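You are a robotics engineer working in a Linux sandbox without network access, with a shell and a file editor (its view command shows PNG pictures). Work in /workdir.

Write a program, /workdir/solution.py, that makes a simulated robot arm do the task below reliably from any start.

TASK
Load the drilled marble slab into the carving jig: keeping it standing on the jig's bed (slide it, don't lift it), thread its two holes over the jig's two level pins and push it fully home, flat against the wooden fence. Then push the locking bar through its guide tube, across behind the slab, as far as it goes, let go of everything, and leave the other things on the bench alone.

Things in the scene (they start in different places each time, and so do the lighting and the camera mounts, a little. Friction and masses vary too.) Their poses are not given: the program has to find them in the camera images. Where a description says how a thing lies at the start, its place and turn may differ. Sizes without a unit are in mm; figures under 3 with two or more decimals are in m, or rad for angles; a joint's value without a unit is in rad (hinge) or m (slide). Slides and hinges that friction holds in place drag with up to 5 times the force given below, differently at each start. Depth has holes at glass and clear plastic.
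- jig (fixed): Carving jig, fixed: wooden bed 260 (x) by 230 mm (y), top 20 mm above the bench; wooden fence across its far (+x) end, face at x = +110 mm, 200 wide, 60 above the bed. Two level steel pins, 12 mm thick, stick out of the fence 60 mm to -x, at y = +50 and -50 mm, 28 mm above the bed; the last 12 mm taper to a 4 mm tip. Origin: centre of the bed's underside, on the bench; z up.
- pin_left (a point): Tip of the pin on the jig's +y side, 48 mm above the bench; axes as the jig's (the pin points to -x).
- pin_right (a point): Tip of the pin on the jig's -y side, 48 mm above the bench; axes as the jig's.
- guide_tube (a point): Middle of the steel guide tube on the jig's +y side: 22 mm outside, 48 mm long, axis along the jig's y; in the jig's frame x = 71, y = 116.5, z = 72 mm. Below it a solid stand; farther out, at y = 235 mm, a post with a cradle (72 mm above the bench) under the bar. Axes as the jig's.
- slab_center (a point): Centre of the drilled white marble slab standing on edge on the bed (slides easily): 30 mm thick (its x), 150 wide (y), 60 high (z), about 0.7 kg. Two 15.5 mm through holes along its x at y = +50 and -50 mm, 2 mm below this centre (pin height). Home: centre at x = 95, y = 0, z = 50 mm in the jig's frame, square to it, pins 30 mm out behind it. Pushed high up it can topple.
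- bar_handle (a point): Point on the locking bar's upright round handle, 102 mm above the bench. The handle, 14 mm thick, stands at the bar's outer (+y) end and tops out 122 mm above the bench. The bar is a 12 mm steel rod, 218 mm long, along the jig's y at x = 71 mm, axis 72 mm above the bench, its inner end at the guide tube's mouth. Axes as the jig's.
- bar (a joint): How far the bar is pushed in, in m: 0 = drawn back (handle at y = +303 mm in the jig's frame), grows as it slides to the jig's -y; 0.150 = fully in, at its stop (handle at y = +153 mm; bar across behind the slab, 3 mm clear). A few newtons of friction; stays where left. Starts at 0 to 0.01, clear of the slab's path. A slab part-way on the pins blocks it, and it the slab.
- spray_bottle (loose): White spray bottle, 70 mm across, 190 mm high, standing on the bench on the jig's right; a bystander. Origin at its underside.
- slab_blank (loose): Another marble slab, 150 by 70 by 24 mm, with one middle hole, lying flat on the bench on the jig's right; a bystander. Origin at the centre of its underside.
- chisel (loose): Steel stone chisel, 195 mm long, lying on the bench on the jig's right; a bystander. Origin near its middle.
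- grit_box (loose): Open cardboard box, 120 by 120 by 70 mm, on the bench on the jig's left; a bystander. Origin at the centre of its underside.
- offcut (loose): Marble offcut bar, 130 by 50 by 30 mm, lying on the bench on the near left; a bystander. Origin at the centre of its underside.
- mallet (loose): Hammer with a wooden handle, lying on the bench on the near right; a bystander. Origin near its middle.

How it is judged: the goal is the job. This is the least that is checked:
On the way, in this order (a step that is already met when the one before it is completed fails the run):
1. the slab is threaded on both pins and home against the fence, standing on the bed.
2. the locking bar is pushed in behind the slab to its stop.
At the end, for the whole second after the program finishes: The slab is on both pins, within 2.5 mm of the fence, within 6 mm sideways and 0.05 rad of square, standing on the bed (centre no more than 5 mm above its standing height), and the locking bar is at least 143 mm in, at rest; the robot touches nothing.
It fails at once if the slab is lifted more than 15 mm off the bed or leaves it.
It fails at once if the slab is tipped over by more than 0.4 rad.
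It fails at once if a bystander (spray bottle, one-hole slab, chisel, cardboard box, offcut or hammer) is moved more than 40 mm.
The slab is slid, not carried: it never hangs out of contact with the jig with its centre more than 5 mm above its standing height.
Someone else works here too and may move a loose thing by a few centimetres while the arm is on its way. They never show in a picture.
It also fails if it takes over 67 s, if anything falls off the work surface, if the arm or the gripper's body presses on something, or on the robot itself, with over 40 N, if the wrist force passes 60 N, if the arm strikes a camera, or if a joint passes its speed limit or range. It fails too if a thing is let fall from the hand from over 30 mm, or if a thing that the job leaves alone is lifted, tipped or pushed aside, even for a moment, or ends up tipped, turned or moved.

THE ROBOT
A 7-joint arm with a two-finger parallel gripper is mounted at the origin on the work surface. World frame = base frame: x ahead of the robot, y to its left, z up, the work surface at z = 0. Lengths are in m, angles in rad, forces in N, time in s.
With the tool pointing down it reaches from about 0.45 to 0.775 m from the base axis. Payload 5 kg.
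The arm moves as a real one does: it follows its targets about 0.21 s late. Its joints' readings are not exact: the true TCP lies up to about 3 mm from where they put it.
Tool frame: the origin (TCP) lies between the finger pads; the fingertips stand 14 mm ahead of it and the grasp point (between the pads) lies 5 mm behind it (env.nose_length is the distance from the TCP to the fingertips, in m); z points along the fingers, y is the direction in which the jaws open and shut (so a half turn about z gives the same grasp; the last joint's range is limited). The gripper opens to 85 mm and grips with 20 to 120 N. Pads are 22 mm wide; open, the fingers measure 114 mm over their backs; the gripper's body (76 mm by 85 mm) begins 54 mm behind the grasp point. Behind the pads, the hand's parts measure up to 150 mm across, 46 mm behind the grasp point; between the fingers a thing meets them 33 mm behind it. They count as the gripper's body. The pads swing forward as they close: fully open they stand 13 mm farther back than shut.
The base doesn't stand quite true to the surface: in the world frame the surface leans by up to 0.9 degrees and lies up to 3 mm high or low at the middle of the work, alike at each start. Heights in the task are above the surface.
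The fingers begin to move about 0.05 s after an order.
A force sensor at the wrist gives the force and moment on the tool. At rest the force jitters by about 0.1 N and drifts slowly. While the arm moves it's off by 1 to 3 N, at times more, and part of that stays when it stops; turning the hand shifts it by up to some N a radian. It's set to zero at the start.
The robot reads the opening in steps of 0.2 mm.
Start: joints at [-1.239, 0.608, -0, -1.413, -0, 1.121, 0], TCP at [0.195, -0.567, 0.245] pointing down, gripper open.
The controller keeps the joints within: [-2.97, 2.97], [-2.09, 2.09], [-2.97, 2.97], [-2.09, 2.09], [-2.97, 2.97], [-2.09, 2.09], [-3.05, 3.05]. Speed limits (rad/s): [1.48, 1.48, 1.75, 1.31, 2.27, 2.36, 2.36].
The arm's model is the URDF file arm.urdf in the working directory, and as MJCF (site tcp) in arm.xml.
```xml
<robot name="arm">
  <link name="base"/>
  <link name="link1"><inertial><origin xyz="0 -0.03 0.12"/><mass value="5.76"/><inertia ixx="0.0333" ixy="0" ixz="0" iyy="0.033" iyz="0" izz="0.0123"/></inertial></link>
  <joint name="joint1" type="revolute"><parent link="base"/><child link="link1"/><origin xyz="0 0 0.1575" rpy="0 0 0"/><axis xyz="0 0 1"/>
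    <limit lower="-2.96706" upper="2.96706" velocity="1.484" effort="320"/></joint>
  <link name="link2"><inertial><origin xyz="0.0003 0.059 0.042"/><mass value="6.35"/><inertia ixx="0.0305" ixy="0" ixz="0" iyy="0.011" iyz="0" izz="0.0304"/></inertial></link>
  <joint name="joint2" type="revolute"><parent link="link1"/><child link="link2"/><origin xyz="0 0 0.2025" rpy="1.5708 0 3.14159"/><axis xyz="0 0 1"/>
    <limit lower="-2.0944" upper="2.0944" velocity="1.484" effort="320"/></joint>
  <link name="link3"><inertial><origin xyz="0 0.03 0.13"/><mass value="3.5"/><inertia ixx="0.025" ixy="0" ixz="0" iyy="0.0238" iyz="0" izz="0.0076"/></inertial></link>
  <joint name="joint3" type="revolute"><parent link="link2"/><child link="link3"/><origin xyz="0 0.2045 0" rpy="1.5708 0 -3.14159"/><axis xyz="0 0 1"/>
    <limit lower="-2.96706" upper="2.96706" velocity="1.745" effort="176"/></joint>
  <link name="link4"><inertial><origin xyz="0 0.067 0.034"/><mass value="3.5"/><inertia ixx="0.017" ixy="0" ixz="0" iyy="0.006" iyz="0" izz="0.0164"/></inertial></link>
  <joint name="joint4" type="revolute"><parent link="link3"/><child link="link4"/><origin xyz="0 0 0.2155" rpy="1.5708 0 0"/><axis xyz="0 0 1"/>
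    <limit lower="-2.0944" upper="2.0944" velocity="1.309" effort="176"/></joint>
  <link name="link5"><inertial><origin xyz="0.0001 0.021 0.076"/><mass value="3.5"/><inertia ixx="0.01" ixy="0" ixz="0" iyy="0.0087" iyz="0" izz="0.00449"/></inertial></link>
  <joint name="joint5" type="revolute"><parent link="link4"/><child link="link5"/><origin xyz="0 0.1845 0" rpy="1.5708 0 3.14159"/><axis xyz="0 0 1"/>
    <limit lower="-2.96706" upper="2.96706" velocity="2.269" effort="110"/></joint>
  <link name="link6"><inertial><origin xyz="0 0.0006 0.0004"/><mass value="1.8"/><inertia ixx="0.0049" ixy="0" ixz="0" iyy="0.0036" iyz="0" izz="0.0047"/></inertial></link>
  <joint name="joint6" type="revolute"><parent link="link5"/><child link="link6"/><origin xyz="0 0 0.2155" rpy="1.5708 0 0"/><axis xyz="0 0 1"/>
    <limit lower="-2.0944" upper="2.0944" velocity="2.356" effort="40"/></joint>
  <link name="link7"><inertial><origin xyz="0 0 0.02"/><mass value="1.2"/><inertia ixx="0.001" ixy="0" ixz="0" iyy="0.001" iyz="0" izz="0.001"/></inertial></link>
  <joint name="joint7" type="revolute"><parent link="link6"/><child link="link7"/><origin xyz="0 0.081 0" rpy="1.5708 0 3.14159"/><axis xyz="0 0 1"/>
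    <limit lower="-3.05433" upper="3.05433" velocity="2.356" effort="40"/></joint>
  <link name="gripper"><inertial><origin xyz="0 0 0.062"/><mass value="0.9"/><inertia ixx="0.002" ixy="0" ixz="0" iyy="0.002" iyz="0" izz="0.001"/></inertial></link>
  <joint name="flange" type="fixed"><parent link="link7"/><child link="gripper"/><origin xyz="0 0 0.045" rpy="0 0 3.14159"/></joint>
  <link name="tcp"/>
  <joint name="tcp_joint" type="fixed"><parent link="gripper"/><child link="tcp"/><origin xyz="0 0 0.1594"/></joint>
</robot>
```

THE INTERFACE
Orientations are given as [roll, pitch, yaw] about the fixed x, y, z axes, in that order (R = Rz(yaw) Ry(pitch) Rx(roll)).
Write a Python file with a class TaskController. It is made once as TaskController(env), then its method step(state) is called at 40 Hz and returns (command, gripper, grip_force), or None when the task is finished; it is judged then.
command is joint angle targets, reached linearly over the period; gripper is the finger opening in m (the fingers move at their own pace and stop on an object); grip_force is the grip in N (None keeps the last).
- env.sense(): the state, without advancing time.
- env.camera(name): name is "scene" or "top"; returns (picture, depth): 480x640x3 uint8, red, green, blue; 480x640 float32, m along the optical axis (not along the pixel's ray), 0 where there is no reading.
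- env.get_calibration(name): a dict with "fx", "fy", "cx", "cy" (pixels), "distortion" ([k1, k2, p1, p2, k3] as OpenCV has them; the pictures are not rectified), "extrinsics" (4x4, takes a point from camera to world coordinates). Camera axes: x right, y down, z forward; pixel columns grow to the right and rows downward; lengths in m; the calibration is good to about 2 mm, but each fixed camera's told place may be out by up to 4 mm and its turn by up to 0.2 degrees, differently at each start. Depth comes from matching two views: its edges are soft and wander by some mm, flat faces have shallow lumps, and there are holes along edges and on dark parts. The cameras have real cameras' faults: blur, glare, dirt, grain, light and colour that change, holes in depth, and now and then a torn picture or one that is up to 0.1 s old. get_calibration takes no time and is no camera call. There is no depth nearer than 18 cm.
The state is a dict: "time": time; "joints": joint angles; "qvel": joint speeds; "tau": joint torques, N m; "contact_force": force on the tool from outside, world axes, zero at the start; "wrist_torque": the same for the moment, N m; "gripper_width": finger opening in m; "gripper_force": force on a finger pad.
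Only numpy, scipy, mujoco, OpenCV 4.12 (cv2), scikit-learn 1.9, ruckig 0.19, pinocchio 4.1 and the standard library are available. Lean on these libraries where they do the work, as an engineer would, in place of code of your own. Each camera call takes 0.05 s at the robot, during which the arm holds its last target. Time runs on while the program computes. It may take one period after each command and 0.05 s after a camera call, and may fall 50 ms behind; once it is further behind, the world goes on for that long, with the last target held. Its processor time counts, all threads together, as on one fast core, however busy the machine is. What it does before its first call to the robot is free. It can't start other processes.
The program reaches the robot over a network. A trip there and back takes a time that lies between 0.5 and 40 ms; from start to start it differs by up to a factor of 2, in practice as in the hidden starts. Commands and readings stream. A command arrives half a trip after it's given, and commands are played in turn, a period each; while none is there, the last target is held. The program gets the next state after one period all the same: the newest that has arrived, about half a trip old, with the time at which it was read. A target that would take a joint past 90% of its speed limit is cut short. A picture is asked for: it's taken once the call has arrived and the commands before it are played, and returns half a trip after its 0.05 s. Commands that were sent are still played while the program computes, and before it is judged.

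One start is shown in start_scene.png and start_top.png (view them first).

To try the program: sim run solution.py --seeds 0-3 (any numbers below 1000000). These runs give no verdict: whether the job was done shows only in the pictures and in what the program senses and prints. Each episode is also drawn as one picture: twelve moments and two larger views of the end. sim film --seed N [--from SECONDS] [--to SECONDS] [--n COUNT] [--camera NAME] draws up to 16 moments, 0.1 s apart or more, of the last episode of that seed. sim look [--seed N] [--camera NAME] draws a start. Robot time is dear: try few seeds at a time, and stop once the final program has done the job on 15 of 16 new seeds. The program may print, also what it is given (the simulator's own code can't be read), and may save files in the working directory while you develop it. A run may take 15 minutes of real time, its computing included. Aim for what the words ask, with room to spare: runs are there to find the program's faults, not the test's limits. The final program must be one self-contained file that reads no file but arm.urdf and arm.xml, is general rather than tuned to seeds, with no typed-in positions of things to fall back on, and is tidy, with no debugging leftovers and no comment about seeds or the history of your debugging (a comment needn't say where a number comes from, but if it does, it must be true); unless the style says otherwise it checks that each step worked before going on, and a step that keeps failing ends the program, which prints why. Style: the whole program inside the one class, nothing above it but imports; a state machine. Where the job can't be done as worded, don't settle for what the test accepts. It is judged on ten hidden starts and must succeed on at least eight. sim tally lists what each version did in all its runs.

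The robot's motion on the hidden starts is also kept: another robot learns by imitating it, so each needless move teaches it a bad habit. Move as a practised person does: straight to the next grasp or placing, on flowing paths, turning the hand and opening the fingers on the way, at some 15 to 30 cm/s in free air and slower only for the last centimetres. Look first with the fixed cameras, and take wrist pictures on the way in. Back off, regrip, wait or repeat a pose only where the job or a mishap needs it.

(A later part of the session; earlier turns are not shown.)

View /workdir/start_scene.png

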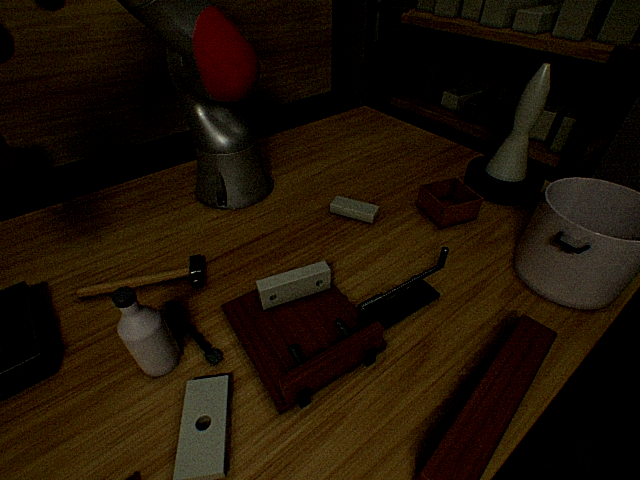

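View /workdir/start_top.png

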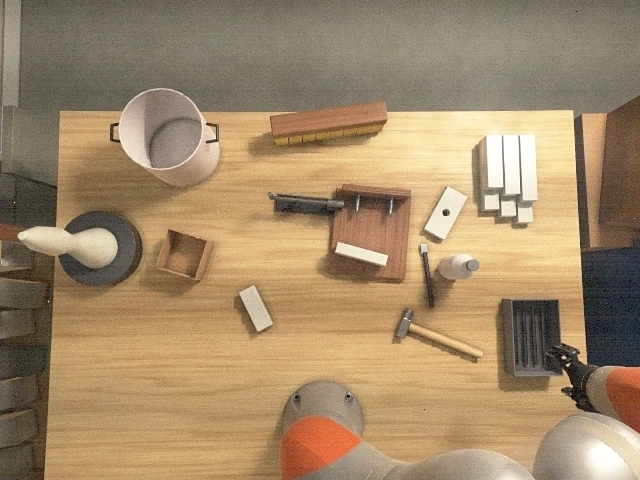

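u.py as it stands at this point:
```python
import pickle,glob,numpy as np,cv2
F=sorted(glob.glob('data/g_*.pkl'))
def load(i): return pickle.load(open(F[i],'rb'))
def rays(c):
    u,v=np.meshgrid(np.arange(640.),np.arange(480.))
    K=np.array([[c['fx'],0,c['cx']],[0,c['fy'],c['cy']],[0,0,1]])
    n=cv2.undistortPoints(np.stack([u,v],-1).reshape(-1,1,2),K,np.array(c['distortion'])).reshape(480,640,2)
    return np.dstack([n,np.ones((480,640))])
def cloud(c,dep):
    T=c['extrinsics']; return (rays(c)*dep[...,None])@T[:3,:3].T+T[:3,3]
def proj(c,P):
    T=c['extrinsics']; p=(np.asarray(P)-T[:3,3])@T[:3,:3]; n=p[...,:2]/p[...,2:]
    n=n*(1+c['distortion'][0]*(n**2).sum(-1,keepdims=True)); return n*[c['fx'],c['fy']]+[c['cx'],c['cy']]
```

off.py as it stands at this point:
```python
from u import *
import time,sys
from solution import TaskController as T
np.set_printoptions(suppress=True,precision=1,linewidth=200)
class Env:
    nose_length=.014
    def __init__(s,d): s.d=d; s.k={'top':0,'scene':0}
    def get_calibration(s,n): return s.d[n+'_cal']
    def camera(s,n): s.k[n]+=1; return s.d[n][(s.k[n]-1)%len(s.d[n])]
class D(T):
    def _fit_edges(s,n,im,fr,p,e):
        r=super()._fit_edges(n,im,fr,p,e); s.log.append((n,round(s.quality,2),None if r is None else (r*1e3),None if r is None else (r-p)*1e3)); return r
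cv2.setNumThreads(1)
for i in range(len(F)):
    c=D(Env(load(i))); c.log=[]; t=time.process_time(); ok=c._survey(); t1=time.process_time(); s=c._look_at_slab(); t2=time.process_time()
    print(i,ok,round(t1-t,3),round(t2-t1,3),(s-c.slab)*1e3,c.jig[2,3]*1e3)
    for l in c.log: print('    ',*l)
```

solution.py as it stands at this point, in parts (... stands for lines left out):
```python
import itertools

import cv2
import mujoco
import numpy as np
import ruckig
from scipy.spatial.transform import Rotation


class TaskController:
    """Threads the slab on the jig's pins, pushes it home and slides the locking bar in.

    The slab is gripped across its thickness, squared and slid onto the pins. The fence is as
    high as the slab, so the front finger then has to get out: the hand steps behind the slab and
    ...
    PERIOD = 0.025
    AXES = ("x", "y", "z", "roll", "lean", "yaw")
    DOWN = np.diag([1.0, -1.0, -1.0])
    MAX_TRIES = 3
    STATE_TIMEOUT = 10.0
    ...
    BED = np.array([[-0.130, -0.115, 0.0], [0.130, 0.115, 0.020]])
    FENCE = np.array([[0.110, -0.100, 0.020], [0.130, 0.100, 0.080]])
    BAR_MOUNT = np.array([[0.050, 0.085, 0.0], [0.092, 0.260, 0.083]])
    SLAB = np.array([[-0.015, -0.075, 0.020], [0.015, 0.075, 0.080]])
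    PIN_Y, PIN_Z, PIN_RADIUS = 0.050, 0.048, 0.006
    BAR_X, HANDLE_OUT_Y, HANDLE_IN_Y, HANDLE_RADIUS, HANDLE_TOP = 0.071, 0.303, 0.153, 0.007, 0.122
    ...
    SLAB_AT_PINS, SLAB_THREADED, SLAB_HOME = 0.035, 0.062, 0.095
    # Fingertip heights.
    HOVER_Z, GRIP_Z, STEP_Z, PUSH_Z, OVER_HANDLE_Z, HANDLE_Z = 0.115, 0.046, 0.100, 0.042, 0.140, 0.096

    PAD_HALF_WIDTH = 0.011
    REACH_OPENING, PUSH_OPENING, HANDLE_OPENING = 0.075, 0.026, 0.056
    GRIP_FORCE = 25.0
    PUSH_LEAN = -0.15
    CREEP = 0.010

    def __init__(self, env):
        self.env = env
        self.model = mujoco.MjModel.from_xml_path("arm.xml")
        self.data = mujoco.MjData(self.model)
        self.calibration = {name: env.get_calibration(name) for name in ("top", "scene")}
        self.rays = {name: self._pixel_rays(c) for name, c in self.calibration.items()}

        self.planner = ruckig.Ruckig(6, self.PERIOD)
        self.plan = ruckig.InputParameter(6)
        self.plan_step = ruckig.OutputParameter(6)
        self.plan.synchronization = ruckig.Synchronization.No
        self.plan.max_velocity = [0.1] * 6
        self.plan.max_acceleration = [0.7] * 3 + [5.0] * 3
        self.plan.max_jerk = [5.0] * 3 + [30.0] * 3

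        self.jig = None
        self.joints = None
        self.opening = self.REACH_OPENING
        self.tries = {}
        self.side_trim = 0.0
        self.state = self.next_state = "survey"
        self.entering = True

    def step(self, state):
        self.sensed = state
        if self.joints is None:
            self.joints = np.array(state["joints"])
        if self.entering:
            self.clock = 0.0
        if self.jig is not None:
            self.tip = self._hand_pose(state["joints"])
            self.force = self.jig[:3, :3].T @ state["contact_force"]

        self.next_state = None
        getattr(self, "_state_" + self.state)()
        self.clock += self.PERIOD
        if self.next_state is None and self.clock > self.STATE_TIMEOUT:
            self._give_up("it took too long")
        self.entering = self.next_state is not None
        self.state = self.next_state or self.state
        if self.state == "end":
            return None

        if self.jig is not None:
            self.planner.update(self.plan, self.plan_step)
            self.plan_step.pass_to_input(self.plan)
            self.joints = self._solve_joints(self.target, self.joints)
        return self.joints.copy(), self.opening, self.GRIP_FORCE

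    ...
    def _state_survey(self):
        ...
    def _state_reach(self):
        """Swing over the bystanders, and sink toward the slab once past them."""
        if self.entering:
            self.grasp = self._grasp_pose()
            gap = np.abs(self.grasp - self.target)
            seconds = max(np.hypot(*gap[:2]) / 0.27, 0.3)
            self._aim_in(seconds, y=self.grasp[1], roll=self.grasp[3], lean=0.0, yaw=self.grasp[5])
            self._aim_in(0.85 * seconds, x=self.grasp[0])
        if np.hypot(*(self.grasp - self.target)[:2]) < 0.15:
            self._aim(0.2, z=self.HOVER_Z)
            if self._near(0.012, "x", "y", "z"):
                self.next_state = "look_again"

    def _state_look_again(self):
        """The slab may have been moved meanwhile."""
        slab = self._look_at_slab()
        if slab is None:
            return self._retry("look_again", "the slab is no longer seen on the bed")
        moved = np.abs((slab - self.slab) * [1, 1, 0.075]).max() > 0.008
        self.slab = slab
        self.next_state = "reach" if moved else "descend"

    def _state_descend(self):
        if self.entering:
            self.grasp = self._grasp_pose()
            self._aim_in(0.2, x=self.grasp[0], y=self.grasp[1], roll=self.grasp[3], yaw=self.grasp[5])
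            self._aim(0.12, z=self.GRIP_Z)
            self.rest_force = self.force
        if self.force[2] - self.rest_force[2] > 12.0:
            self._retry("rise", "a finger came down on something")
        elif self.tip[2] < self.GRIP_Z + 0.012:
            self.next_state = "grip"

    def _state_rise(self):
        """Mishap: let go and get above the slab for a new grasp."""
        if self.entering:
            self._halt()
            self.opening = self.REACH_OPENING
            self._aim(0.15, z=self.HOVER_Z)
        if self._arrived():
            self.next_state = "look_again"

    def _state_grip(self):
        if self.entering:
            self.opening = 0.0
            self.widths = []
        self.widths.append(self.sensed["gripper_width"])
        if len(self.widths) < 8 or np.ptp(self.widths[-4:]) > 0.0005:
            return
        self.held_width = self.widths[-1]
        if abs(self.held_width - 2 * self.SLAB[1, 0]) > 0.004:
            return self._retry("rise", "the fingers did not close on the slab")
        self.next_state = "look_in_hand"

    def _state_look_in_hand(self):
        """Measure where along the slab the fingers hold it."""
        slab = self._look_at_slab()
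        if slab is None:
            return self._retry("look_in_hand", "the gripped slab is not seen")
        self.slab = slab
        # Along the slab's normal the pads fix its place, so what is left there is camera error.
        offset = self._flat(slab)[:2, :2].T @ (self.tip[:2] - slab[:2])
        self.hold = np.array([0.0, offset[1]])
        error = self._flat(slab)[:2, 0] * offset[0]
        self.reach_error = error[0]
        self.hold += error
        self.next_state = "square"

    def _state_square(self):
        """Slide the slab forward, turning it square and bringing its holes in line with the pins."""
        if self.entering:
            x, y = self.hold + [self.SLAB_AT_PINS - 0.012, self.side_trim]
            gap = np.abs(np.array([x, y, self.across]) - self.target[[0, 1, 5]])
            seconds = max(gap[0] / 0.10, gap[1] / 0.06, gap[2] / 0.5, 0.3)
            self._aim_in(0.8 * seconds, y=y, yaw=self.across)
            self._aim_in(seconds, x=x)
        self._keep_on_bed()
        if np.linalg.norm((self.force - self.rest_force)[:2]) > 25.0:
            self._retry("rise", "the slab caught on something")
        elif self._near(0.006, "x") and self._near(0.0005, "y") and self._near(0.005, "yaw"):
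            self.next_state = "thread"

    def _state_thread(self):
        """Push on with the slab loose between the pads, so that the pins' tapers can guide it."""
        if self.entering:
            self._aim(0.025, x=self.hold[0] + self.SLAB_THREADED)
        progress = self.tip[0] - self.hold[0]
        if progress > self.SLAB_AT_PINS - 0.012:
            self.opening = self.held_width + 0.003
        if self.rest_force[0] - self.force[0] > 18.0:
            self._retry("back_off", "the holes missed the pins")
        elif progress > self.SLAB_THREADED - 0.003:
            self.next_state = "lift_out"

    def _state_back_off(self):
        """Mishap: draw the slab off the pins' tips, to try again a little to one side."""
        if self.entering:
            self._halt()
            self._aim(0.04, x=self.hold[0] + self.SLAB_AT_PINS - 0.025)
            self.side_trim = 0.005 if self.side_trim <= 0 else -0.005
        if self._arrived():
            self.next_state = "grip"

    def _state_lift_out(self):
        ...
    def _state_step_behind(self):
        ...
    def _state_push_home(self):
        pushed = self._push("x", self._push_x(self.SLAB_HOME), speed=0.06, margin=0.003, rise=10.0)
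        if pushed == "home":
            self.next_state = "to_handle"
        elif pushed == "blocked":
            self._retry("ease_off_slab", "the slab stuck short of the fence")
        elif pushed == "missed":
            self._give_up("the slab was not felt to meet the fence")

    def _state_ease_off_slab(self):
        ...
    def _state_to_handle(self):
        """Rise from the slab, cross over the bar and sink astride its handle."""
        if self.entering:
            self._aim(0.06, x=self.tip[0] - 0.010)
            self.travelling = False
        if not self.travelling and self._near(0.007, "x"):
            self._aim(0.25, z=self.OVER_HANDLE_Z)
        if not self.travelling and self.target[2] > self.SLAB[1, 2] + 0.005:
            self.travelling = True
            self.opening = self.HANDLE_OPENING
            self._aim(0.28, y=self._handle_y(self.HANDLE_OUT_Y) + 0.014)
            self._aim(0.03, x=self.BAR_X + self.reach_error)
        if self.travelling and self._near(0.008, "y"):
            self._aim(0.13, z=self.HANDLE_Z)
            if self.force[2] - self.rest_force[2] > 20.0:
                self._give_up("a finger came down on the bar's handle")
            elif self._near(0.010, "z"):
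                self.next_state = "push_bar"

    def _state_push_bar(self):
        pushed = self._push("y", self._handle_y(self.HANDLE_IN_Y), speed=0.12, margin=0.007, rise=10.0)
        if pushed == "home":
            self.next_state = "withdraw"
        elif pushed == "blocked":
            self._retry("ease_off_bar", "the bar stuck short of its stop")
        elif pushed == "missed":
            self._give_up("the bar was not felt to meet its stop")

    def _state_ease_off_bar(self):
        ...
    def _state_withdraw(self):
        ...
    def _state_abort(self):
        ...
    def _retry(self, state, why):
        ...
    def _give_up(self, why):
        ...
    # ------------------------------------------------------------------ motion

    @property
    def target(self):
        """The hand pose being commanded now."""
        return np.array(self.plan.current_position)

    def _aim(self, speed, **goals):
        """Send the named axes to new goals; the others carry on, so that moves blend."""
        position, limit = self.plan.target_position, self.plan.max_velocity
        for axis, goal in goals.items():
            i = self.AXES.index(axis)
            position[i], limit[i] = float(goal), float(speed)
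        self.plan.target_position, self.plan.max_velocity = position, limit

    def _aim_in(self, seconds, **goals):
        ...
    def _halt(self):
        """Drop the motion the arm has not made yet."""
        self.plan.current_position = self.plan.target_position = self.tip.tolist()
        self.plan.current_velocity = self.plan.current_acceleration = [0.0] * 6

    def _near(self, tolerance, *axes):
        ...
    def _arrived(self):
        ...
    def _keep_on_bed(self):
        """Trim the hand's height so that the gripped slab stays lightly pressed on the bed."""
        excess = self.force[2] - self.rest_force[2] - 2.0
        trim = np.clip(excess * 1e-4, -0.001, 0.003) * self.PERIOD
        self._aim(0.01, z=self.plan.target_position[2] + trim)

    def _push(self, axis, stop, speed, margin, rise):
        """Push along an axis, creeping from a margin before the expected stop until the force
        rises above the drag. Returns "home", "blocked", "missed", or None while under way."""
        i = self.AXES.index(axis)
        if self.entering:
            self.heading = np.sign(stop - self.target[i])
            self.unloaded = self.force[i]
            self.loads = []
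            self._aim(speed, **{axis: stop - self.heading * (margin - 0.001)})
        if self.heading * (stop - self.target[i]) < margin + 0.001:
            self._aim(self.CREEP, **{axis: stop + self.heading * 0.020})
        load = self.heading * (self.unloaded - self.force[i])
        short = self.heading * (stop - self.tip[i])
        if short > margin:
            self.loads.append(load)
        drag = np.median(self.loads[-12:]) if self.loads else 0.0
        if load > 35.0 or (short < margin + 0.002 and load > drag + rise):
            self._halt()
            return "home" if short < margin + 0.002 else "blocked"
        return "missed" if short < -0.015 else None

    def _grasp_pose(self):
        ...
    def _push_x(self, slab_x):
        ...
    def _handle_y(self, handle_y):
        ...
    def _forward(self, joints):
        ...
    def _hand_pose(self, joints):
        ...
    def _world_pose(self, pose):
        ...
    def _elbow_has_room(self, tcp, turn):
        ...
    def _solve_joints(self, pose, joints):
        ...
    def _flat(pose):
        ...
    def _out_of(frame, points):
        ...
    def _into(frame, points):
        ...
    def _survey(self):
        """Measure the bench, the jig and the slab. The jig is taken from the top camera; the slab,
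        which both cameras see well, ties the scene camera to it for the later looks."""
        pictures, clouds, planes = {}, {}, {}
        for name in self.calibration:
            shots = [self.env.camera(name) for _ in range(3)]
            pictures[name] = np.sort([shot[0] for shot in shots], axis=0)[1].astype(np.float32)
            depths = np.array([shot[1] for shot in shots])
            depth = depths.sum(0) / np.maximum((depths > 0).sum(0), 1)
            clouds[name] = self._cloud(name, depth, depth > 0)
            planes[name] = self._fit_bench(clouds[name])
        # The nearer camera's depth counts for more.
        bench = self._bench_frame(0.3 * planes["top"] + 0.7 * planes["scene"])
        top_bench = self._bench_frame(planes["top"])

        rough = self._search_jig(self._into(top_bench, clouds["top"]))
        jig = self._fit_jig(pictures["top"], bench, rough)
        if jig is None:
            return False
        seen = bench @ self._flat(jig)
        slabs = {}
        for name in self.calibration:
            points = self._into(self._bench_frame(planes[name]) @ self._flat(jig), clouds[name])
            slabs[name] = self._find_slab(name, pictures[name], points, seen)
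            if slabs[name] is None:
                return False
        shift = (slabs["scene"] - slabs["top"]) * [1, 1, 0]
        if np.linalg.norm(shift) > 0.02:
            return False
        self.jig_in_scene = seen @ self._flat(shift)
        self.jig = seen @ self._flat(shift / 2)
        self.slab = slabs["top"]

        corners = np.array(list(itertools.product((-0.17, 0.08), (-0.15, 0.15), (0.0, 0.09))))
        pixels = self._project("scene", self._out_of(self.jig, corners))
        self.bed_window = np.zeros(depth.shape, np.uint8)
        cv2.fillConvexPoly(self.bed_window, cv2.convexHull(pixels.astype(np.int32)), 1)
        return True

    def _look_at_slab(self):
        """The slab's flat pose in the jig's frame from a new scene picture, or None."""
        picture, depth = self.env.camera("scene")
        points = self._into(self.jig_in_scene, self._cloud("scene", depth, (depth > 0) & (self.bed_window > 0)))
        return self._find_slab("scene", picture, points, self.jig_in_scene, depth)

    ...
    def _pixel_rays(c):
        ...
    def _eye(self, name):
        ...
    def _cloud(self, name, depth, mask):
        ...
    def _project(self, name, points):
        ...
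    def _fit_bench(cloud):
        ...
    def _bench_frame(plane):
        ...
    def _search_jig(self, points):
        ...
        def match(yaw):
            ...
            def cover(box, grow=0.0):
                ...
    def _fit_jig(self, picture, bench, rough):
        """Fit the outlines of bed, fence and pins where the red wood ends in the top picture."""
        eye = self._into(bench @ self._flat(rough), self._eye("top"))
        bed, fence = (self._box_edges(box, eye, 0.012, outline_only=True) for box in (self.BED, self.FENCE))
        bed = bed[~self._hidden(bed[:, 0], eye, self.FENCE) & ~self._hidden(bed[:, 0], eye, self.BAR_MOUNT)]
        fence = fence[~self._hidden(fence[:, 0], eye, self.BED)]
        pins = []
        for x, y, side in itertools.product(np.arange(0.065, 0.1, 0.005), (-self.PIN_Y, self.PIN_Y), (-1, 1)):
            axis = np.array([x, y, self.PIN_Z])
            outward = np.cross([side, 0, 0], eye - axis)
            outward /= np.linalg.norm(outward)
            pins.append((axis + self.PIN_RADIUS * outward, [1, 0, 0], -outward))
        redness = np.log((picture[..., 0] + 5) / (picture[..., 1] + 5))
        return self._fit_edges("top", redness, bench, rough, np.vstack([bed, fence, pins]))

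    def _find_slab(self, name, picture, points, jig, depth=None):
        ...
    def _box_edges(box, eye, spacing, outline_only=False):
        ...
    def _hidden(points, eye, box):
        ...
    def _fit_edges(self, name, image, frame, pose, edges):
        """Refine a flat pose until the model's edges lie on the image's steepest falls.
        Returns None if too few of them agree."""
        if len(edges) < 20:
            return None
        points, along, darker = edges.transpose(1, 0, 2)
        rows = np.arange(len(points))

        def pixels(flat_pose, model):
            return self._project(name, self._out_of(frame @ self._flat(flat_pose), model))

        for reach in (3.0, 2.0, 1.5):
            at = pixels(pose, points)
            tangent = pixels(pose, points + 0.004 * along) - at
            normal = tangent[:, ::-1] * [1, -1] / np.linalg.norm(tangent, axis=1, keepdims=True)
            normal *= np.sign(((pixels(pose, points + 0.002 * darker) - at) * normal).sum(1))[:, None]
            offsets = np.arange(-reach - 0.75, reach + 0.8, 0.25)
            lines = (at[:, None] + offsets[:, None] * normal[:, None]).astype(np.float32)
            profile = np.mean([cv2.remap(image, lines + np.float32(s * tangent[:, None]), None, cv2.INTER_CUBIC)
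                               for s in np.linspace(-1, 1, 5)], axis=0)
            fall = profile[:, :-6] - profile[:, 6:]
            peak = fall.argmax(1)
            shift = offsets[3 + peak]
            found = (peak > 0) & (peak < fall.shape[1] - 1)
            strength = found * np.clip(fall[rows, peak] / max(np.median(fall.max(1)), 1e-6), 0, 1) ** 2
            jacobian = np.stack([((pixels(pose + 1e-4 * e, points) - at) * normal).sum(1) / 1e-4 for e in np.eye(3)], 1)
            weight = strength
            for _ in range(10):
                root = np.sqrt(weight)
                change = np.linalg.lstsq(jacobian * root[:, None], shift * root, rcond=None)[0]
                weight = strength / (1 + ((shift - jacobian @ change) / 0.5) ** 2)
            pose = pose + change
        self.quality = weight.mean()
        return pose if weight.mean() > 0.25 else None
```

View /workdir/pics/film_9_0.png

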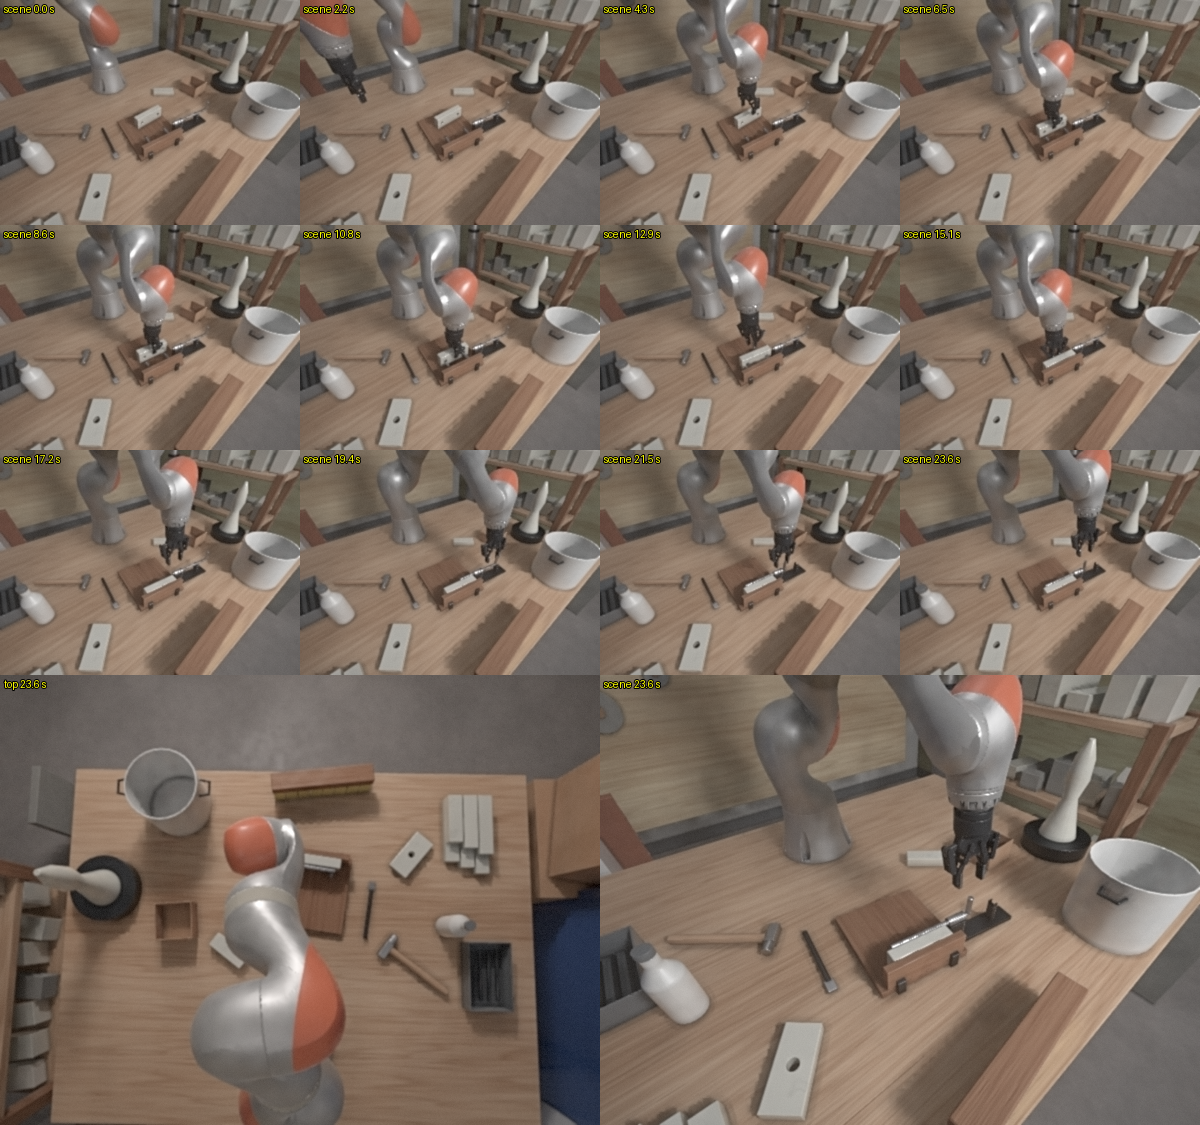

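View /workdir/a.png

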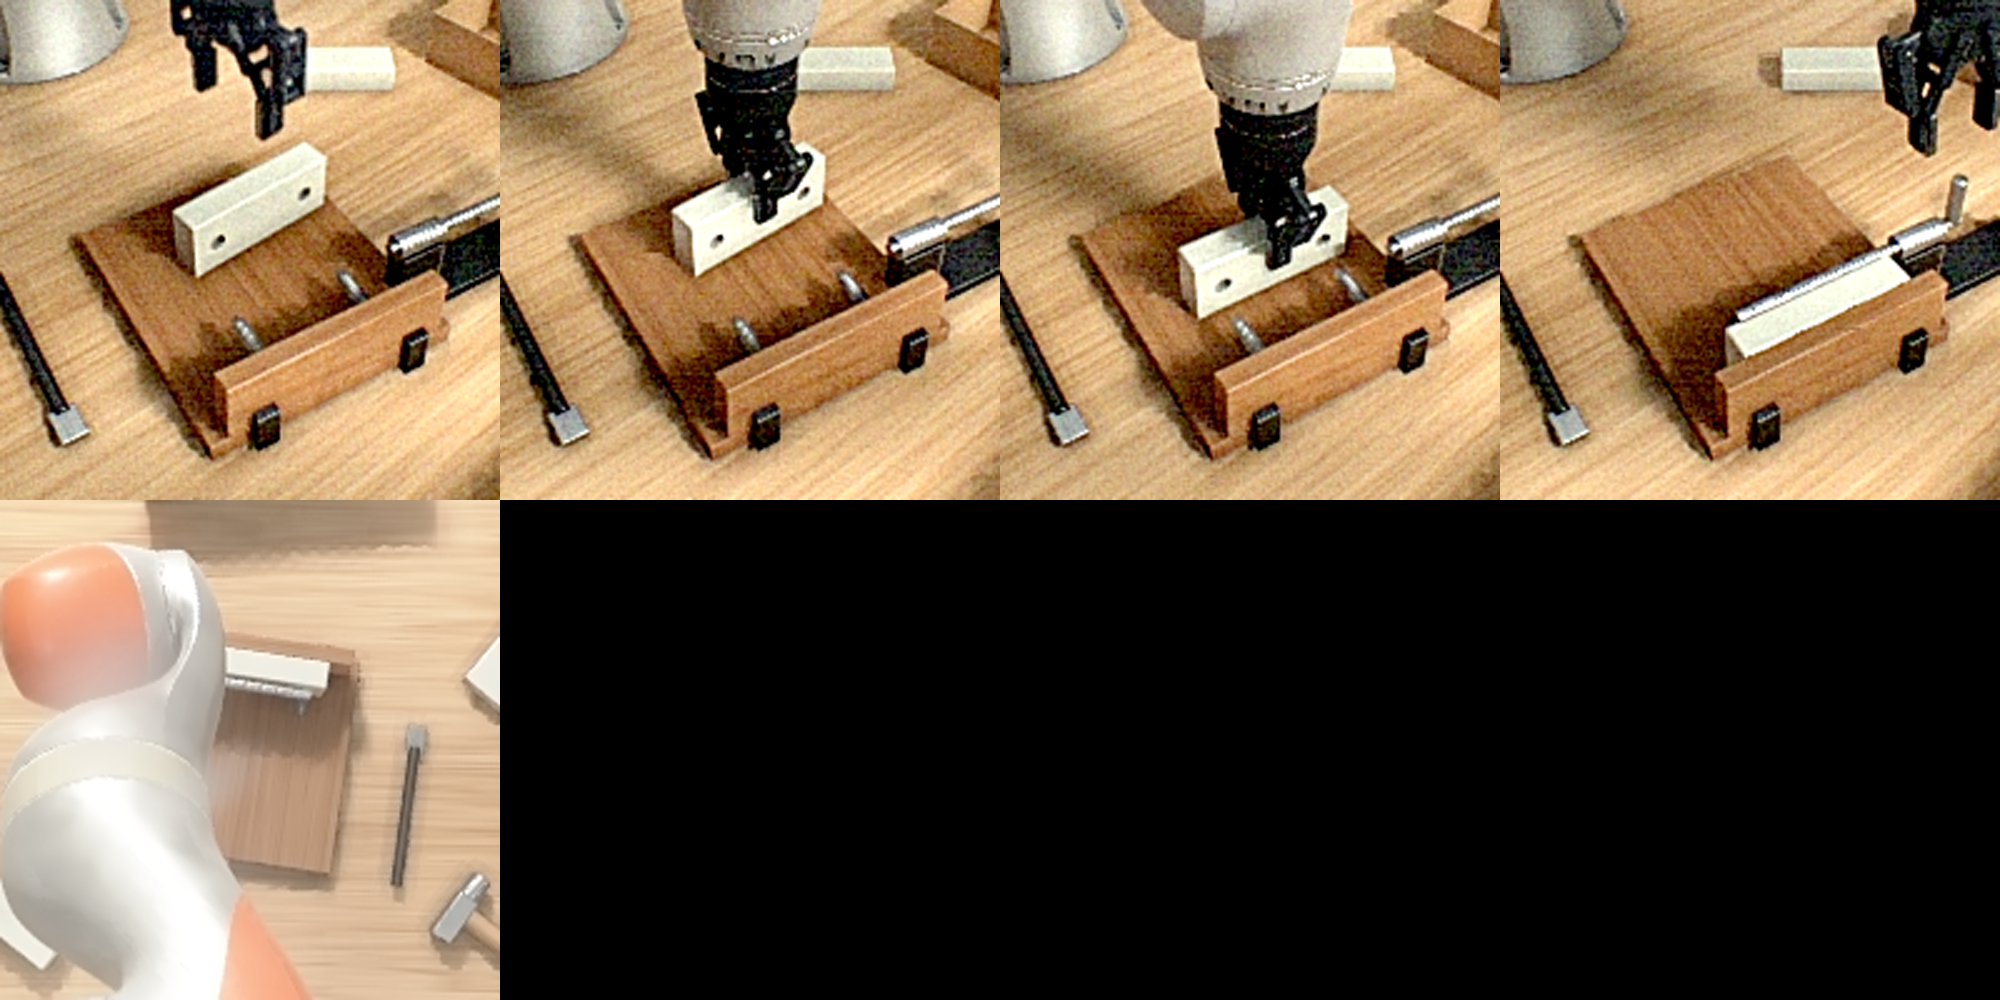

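```bash
cd /workdir; cat > ed.py <<'E'
import re
s=open('solution.py').read()
def rep(a,b):
    global s
    assert s.count(a)==1,(s.count(a),a); s=s.replace(a,b)
def func(name,new):
    global s
    m=re.search(r'    def %s\(.*?(?=\n\n    (def |@|# ---)|\n?\Z)'%name,s,re.S); s=s[:m.start()]+new.strip('\n')+s[m.end():]
E
cat > e1.py <<'E'
exec(open('ed.py').read())
rep("import ruckig\n","import ruckig\nfrom scipy.linalg import eigh\n")
rep("    CREEP = 0.010\n","    MIN_AGREEMENT = 0.2\n")
rep("""        self.jig = None
""","""        self.creep = np.zeros(6)

        self.jig = None
""")
rep("""            self.clock = 0.0
""","""            self.clock = 0.0
            self.creep[:] = 0.0
""")
rep("""            self.planner.update(self.plan, self.plan_step)
            self.plan_step.pass_to_input(self.plan)
""","""            self._advance()
""")
rep("""    def _aim(self, speed""",'''    def _advance(self):
        """One period of the planned motion, with the steady creep of contact moves added."""
        self.planner.update(self.plan, self.plan_step)
        self.plan_step.pass_to_input(self.plan)
        self.plan.current_position = (self.target + self.creep * self.PERIOD).tolist()
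        self.plan.target_position = (self.plan.target_position + self.creep * self.PERIOD).tolist()

    def _aim(self, speed''')
rep("""        self.plan.current_velocity = self.plan.current_acceleration = [0.0] * 6
""","""        self.plan.current_velocity = self.plan.current_acceleration = [0.0] * 6
        self.creep[:] = 0.0
""")
rep("""        trim = np.clip(excess * 1e-4, -0.001, 0.003) * self.PERIOD
        self._aim(0.01, z=self.plan.target_position[2] + trim)
""","""        self.creep[2] = np.clip(excess * 7e-5, -0.001, 0.002)
""")
rep("""            self._aim(speed, **{axis: stop - self.heading * (margin - 0.001)})
        if self.heading * (stop - self.target[i]) < margin + 0.001:
            self._aim(self.CREEP, **{axis: stop + self.heading * 0.020})
""","""            self._aim(speed, **{axis: stop - self.heading * margin})
        if self._near(0.003, axis):
            self.creep[i] = self.heading * 0.012
""")
rep("speed=0.06, margin=0.003","speed=0.07, margin=0.004")
rep("speed=0.12, margin=0.007","speed=0.15, margin=0.008")
rep("""            self._aim(0.2, z=self.HOVER_Z)
            if self._near(0.012, "x", "y", "z"):""","""            self._aim(0.16, z=self.HOVER_Z)
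            if self._near(0.012, "x", "y") and self._near(0.02, "z"):""")
rep("self._aim(0.12, z=self.GRIP_Z)","self._aim(0.16, z=self.GRIP_Z)")
rep('''        slab = self._look_at_slab()
        if slab is None:
            return self._retry("look_again"''','''        slab = self._look_at_slab(self.slab)
        if slab is None:
            return self._retry("look_again"''')
func("_state_look_in_hand",'''
    def _state_look_in_hand(self):
        """Measure where along the slab the fingers hold it."""
        yaw = self.tip[5] - self.across
        normal, length = self._flat([0, 0, yaw])[:2, :2].T
        expected = self.tip[:2] + length * ((self.slab[:2] - self.tip[:2]) @ length)
        slab = self._look_at_slab(np.r_[expected, yaw])
        if slab is None or abs(slab[2] - yaw) > 0.05:
            return self._retry("look_in_hand", "the gripped slab is not seen")
        self.slab = slab
        # The pads centre the slab, so an offset along its normal is camera error and won't turn with it.
        offset = self.tip[:2] - slab[:2]
        self.hold = normal * (offset @ normal) + [0.0, offset @ length]
        self.next_state = "square"
''')
s=s.replace("self.reach_error","self.hold[0]")
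rep("""        self.widths.append(self.sensed["gripper_width"])
""","""        self.widths.append(self.sensed["gripper_width"])
        if self.sensed["gripper_force"] > self.GRIP_FORCE / 2:
            self._keep_on_bed()
""")
rep("self.SLAB_AT_PINS - 0.012, self.side_trim","self.SLAB_AT_PINS - 0.014, self.side_trim")
rep('self._near(0.006, "x") and self._near(0.0005','self._near(0.004, "x") and self._near(0.0005')
func("_state_thread",'''
    def _state_thread(self):
        """Push on with the slab loose between the pads, so that the pins' tapers can guide it."""
        self.creep[0] = 0.022 if self.target[0] - self.hold[0] < self.SLAB_THREADED else 0.0
        progress = self.tip[0] - self.hold[0]
        if progress > self.SLAB_AT_PINS - 0.012:
            self.opening = self.held_width + 0.003
        if self.rest_force[0] - self.force[0] > 18.0:
            self._halt()
            self._retry("back_off", "the holes missed the pins")
        elif progress > self.SLAB_THREADED - 0.003:
            self.next_state = "lift_out"
''')
rep("""            self._halt()
            self._aim(0.04, x=self.hold[0]""","""            self._aim(0.04, x=self.hold[0]""")
rep("""            self.side_trim = 0.005 if self.side_trim <= 0 else -0.005
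        if self._arrived():
""","""            self.side_trim = 0.005 if self.side_trim <= 0 else -0.005
        if self._arrived():
            self.slab = np.r_[self.tip[:2] - self.hold, 0.0]
""")
rep("""            clouds[name] = self._cloud(name, depth, depth > 0)
""","""            clouds[name] = self._cloud(name, depth, depth > 0)
            blues[name] = pictures[name][depth > 0, 2]
""")
rep("pictures, clouds, planes = {}, {}, {}","pictures, clouds, blues, planes = {}, {}, {}, {}")
rep("self._find_slab(name, pictures[name], points, seen)","self._fit_slab(name, pictures[name], seen, self._search_slab(points, blues[name]))")
func("_look_at_slab",'''
    def _look_at_slab(self, expected):
        """The slab's flat pose in the jig's frame from a new scene picture, or None."""
        picture, depth = self.env.camera("scene")
        mask = (depth > 0) & (self.bed_window > 0)
        points = self._into(self.jig_in_scene, self._cloud("scene", depth, mask))
        guesses = [expected] + self._search_slab(points, picture[mask, 2])
        return self._fit_slab("scene", picture, self.jig_in_scene, guesses, depth)
''')
rep("""        return self._fit_edges("top", redness, bench, rough, np.vstack([bed, fence, pins]))""",
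"""        agreement, pose = self._fit_edges("top", redness, bench, rough, np.vstack([bed, fence, pins]))
        return pose if agreement > self.MIN_AGREEMENT else None""")
func("_find_slab",'''
    def _search_slab(self, points, blue):
        """A list with the rough flat pose of the pale points standing on the bed, if there are any."""
        standing = (np.abs(points - [-0.055, 0, 0.068]) < [0.095, 0.14, 0.024]).all(1)
        if standing.sum() < 100:
            return []
        pale = points[standing & (blue >= 0.3 * np.percentile(blue[standing], 90)), :2]
        yaws = np.arange(-0.8, 0.8, 0.02)
        across = pale[::2] @ np.array([np.cos(yaws), np.sin(yaws)])
        yaw = yaws[np.ptp(np.percentile(across, [5, 95], axis=0), axis=0).argmin()]
        axes = self._flat([0, 0, yaw])[:2, :2]
        return [np.r_[axes @ np.percentile(pale @ axes, [1.5, 98.5], axis=0).mean(0), yaw]]

    def _fit_slab(self, name, picture, jig, guesses, depth=None):
        """The best fit of the slab's edges, which stand out most in blue, from any of the guesses.
        Given a depth picture, edges that the hand hides are left out."""
        blue = picture[..., 2].astype(np.float32)
        if depth is not None:
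            nearest = cv2.erode(np.where(depth > 0, depth, np.float32(9)), np.ones((5, 5), np.uint8))
        best, best_agreement = None, self.MIN_AGREEMENT
        for guess in guesses:
            frame = jig @ self._flat(guess)
            edges = self._box_edges(self.SLAB, self._into(frame, self._eye(name)), 0.008)
            if depth is not None:
                world = self._out_of(frame, edges[:, 0])
                column, row = np.clip(np.rint(self._project(name, world)).astype(int), 0, [639, 479]).T
                distance = self._into(self.calibration[name]["extrinsics"], world)[:, 2]
                edges = edges[nearest[row, column] > distance - 0.025]
            agreement, pose = self._fit_edges(name, blue, jig, guess, edges)
            if agreement > best_agreement:
                best, best_agreement = pose, agreement
        return best
''')
rep('''        Returns None if too few of them agree."""
        if len(edges) < 20:
            return None''','''        Returns the share of the edges that agree on its least certain direction, and the pose."""
        if len(edges) < 20:
            return 0.0, pose''')
rep("""        self.quality = weight.mean()
        return pose if weight.mean() > 0.25 else None""","""        support = eigh(jacobian.T @ (weight[:, None] * jacobian), jacobian.T @ jacobian + np.eye(3), eigvals_only=True)
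        return support[0], pose""")
open('solution.py','w').write(s)
E
python3 e1.py
cat > off.py <<'E'
from u import *
import time,sys,os
from solution import TaskController as T
np.set_printoptions(suppress=True,precision=1,linewidth=200)
class Env:
    nose_length=.014
    def __init__(s,d): s.d=d; s.k={'top':0,'scene':0}
    def get_calibration(s,n): return s.d[n+'_cal']
    def camera(s,n): s.k[n]+=1; return s.d[n][(s.k[n]-1)%len(s.d[n])]
class D(T):
    def _fit_edges(s,n,im,fr,p,e):
        q,r=super()._fit_edges(n,im,fr,p,e); s.log.append((n,round(q,2),r*1e3,(r-p)*1e3)); return q,r
def fromlog(f):
    g=pickle.load(open(f,'rb')); return {**{n+'_cal':g['cal'][n] for n in g['cal']},**{n:[x for m,x in g['shots'][:-2] if m==n] for n in g['cal']}}
cv2.setNumThreads(1)
if __name__=='__main__':
  for d in [load(i) for i in range(len(F))]+[fromlog(f) for f in glob.glob('logs/*')]:
    c=D(Env(d)); c.log=[]; t=time.process_time(); ok=c._survey(); t1=time.process_time()
    for k in range(len(d['scene'])-3): s=c._look_at_slab(c.slab+([0,0,0] if len(d['scene'])>4 else [0,.015,0]))
    t2=time.process_time()
    print(ok,round(t1-t,3),round(t2-t1,3))
    for l in c.log: print('    ',*l)
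E
OMP_NUM_THREADS=1 OPENBLAS_NUM_THREADS=1 python3 off.py
```

```text
True 0.504 0.024
     top 0.48 [553.7  -9.3 119.5] [-2.3 -1.3 -0.5]
     top 0.49 [-66.7  -6.6 -48.2] [-1.3  2.4 -8.2]
     scene 0.4 [-62.7 -11.6 -50.3] [ 5.9 -2.7  9.7]
     scene 0.01 [-66.3  -1.3 -47.9] [ 0.4 -9.7  0.3]
     scene 0.41 [-66.7  -6.5 -49.5] [ 3.9 -2.5 -9.5]
True 0.366 0.023
     top 0.38 [ 518.7  -50.2 -121.8] [-5.3 -2.2 18.2]
     top 0.35 [-48.6  29.8 141.4] [  0.4   1.  -18.6]
     scene 0.51 [-50.3  29.1 125.5] [ 8.5 -4.9  5.5]
     scene 0.02 [-49.8  42.4 125.7] [ -1.3  -2.3 -15.7]
     scene 0.51 [-48.5  29.7 126.1] [ 4.  -0.8  6.1]
True 0.222 0.025
     top 0.31 [589.8 -18.2  21.9] [-2.2 -2.2  1.9]
     top 0.51 [ -74.5   -4.6 -217.5] [-1.3  0.2  2.5]
     scene 0.5 [ -74.5   -2.9 -216.1] [ 6.7 -3.9  3.9]
     scene 0.03 [ -73.     2.1 -214.1] [ 1.4 -8.4  3.4]
     scene 0.49 [ -74.5   -4.5 -216.2] [  4.3  -2.6 -16.2]
True 0.261 0.024
     top 0.36 [545.4 -88.5 -63.4] [-2.6 -0.5 -3.4]
     top 0.53 [ -76.2   -7.7 -284.9] [-2.9  0.4 15.1]
     scene 0.43 [ -77.3   -8.3 -290. ] [  8.1  -3.1 -10. ]
     scene 0.01 [ -72.7    3.3 -281. ] [ 3.5 -4.   3.9]
     scene 0.44 [ -76.2   -7.7 -287.3] [ 3.2 -3.3 -7.3]
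True 0.213 0.022
     top 0.42 [ 496.6  -50.4 -114.3] [-3.4  1.6  5.7]
     top 0.67 [ -55.1   -7.6 -214.1] [ -1.   -1.4 -14.1]
     scene 0.51 [ -57.8   -7.1 -222.1] [  5.4  -1.7 -42.1]
     scene 0.0 [ -50.7   12.2 -217.6] [ 4.4  4.8 -3.5]
     scene 0.49 [ -55.    -8.  -221.3] [  4.   -3.5 -21.3]
True 0.22 0.023
     top 0.31 [ 487.4  -65.4 -114.4] [-0.6  2.6  5.6]
     top 0.65 [ -56.1   14.6 -284.6] [-0.  -2.  -4.6]
     scene 0.47 [ -60.6   14.6 -296.9] [ 10.4  -3.8 -16.9]
     scene 0.0 [ -51.    30.3 -294.7] [  5.1   0.7 -10. ]
     scene 0.48 [ -56.    14.3 -294.3] [ 3.4 -1.7  5.7]
True 0.221 0.023
     top 0.3 [534.3 -39.9 -24. ] [-5.7  0.1 16. ]
     top 0.46 [ -42.3   10.7 -117.5] [-1.5  2.   2.5]
     scene 0.51 [ -44.4    9.4 -119.1] [ 3.6 -1.5  0.9]
     scene 0.01 [ -40.6   24.2 -112. ] [ 1.7 -1.6  5.5]
     scene 0.49 [ -42.2   10.7 -121.3] [ 4.4 -0.9 18.7]
True 0.225 0.024
     top 0.25 [ 598.7 -119.5  -74.6] [2.7 0.5 5.4]
     top 0.54 [-73.5  24.4 208.8] [-3.5  3.8 28.8]
     scene 0.49 [-73.1  26.4 199.2] [  1.7  -1.2 -20.8]
     scene 0.02 [-78.   47.  201.7] [-4.5  7.6 -7.1]
     scene 0.48 [-73.6  24.5 200. ] [  2.3  -0.6 -20. ]
True 0.218 0.065
     top 0.37 [ 518.5  -50.2 -120.8] [-5.5  1.8 -0.8]
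     top 0.34 [-48.4  29.7 141.8] [  0.9   2.5 -18.2]
     scene 0.52 [-50.2  29.1 125.7] [  7.1  -5.1 -54.3]
     scene 0.54 [-48.5  29.6 125.6] [ -0.1  -0.1 -16.2]
     scene 0.54 [-48.5  29.7 126.8] [  4.8  -2.9 -13.2]
     scene 0.47 [-50.   29.4 126.4] [ -1.6  -0.3 -15.4]
     scene 0.49 [-49.9  29.3 126.4] [ 2.4 -4.1  6.4]
     scene 0.2 [-46.6  25.4 147.7] [ 1.8 -4.3  5.9]
     scene 0.52 [ 3.9 11.4 -4.3] [ 1.  -1.1 55.7]
```

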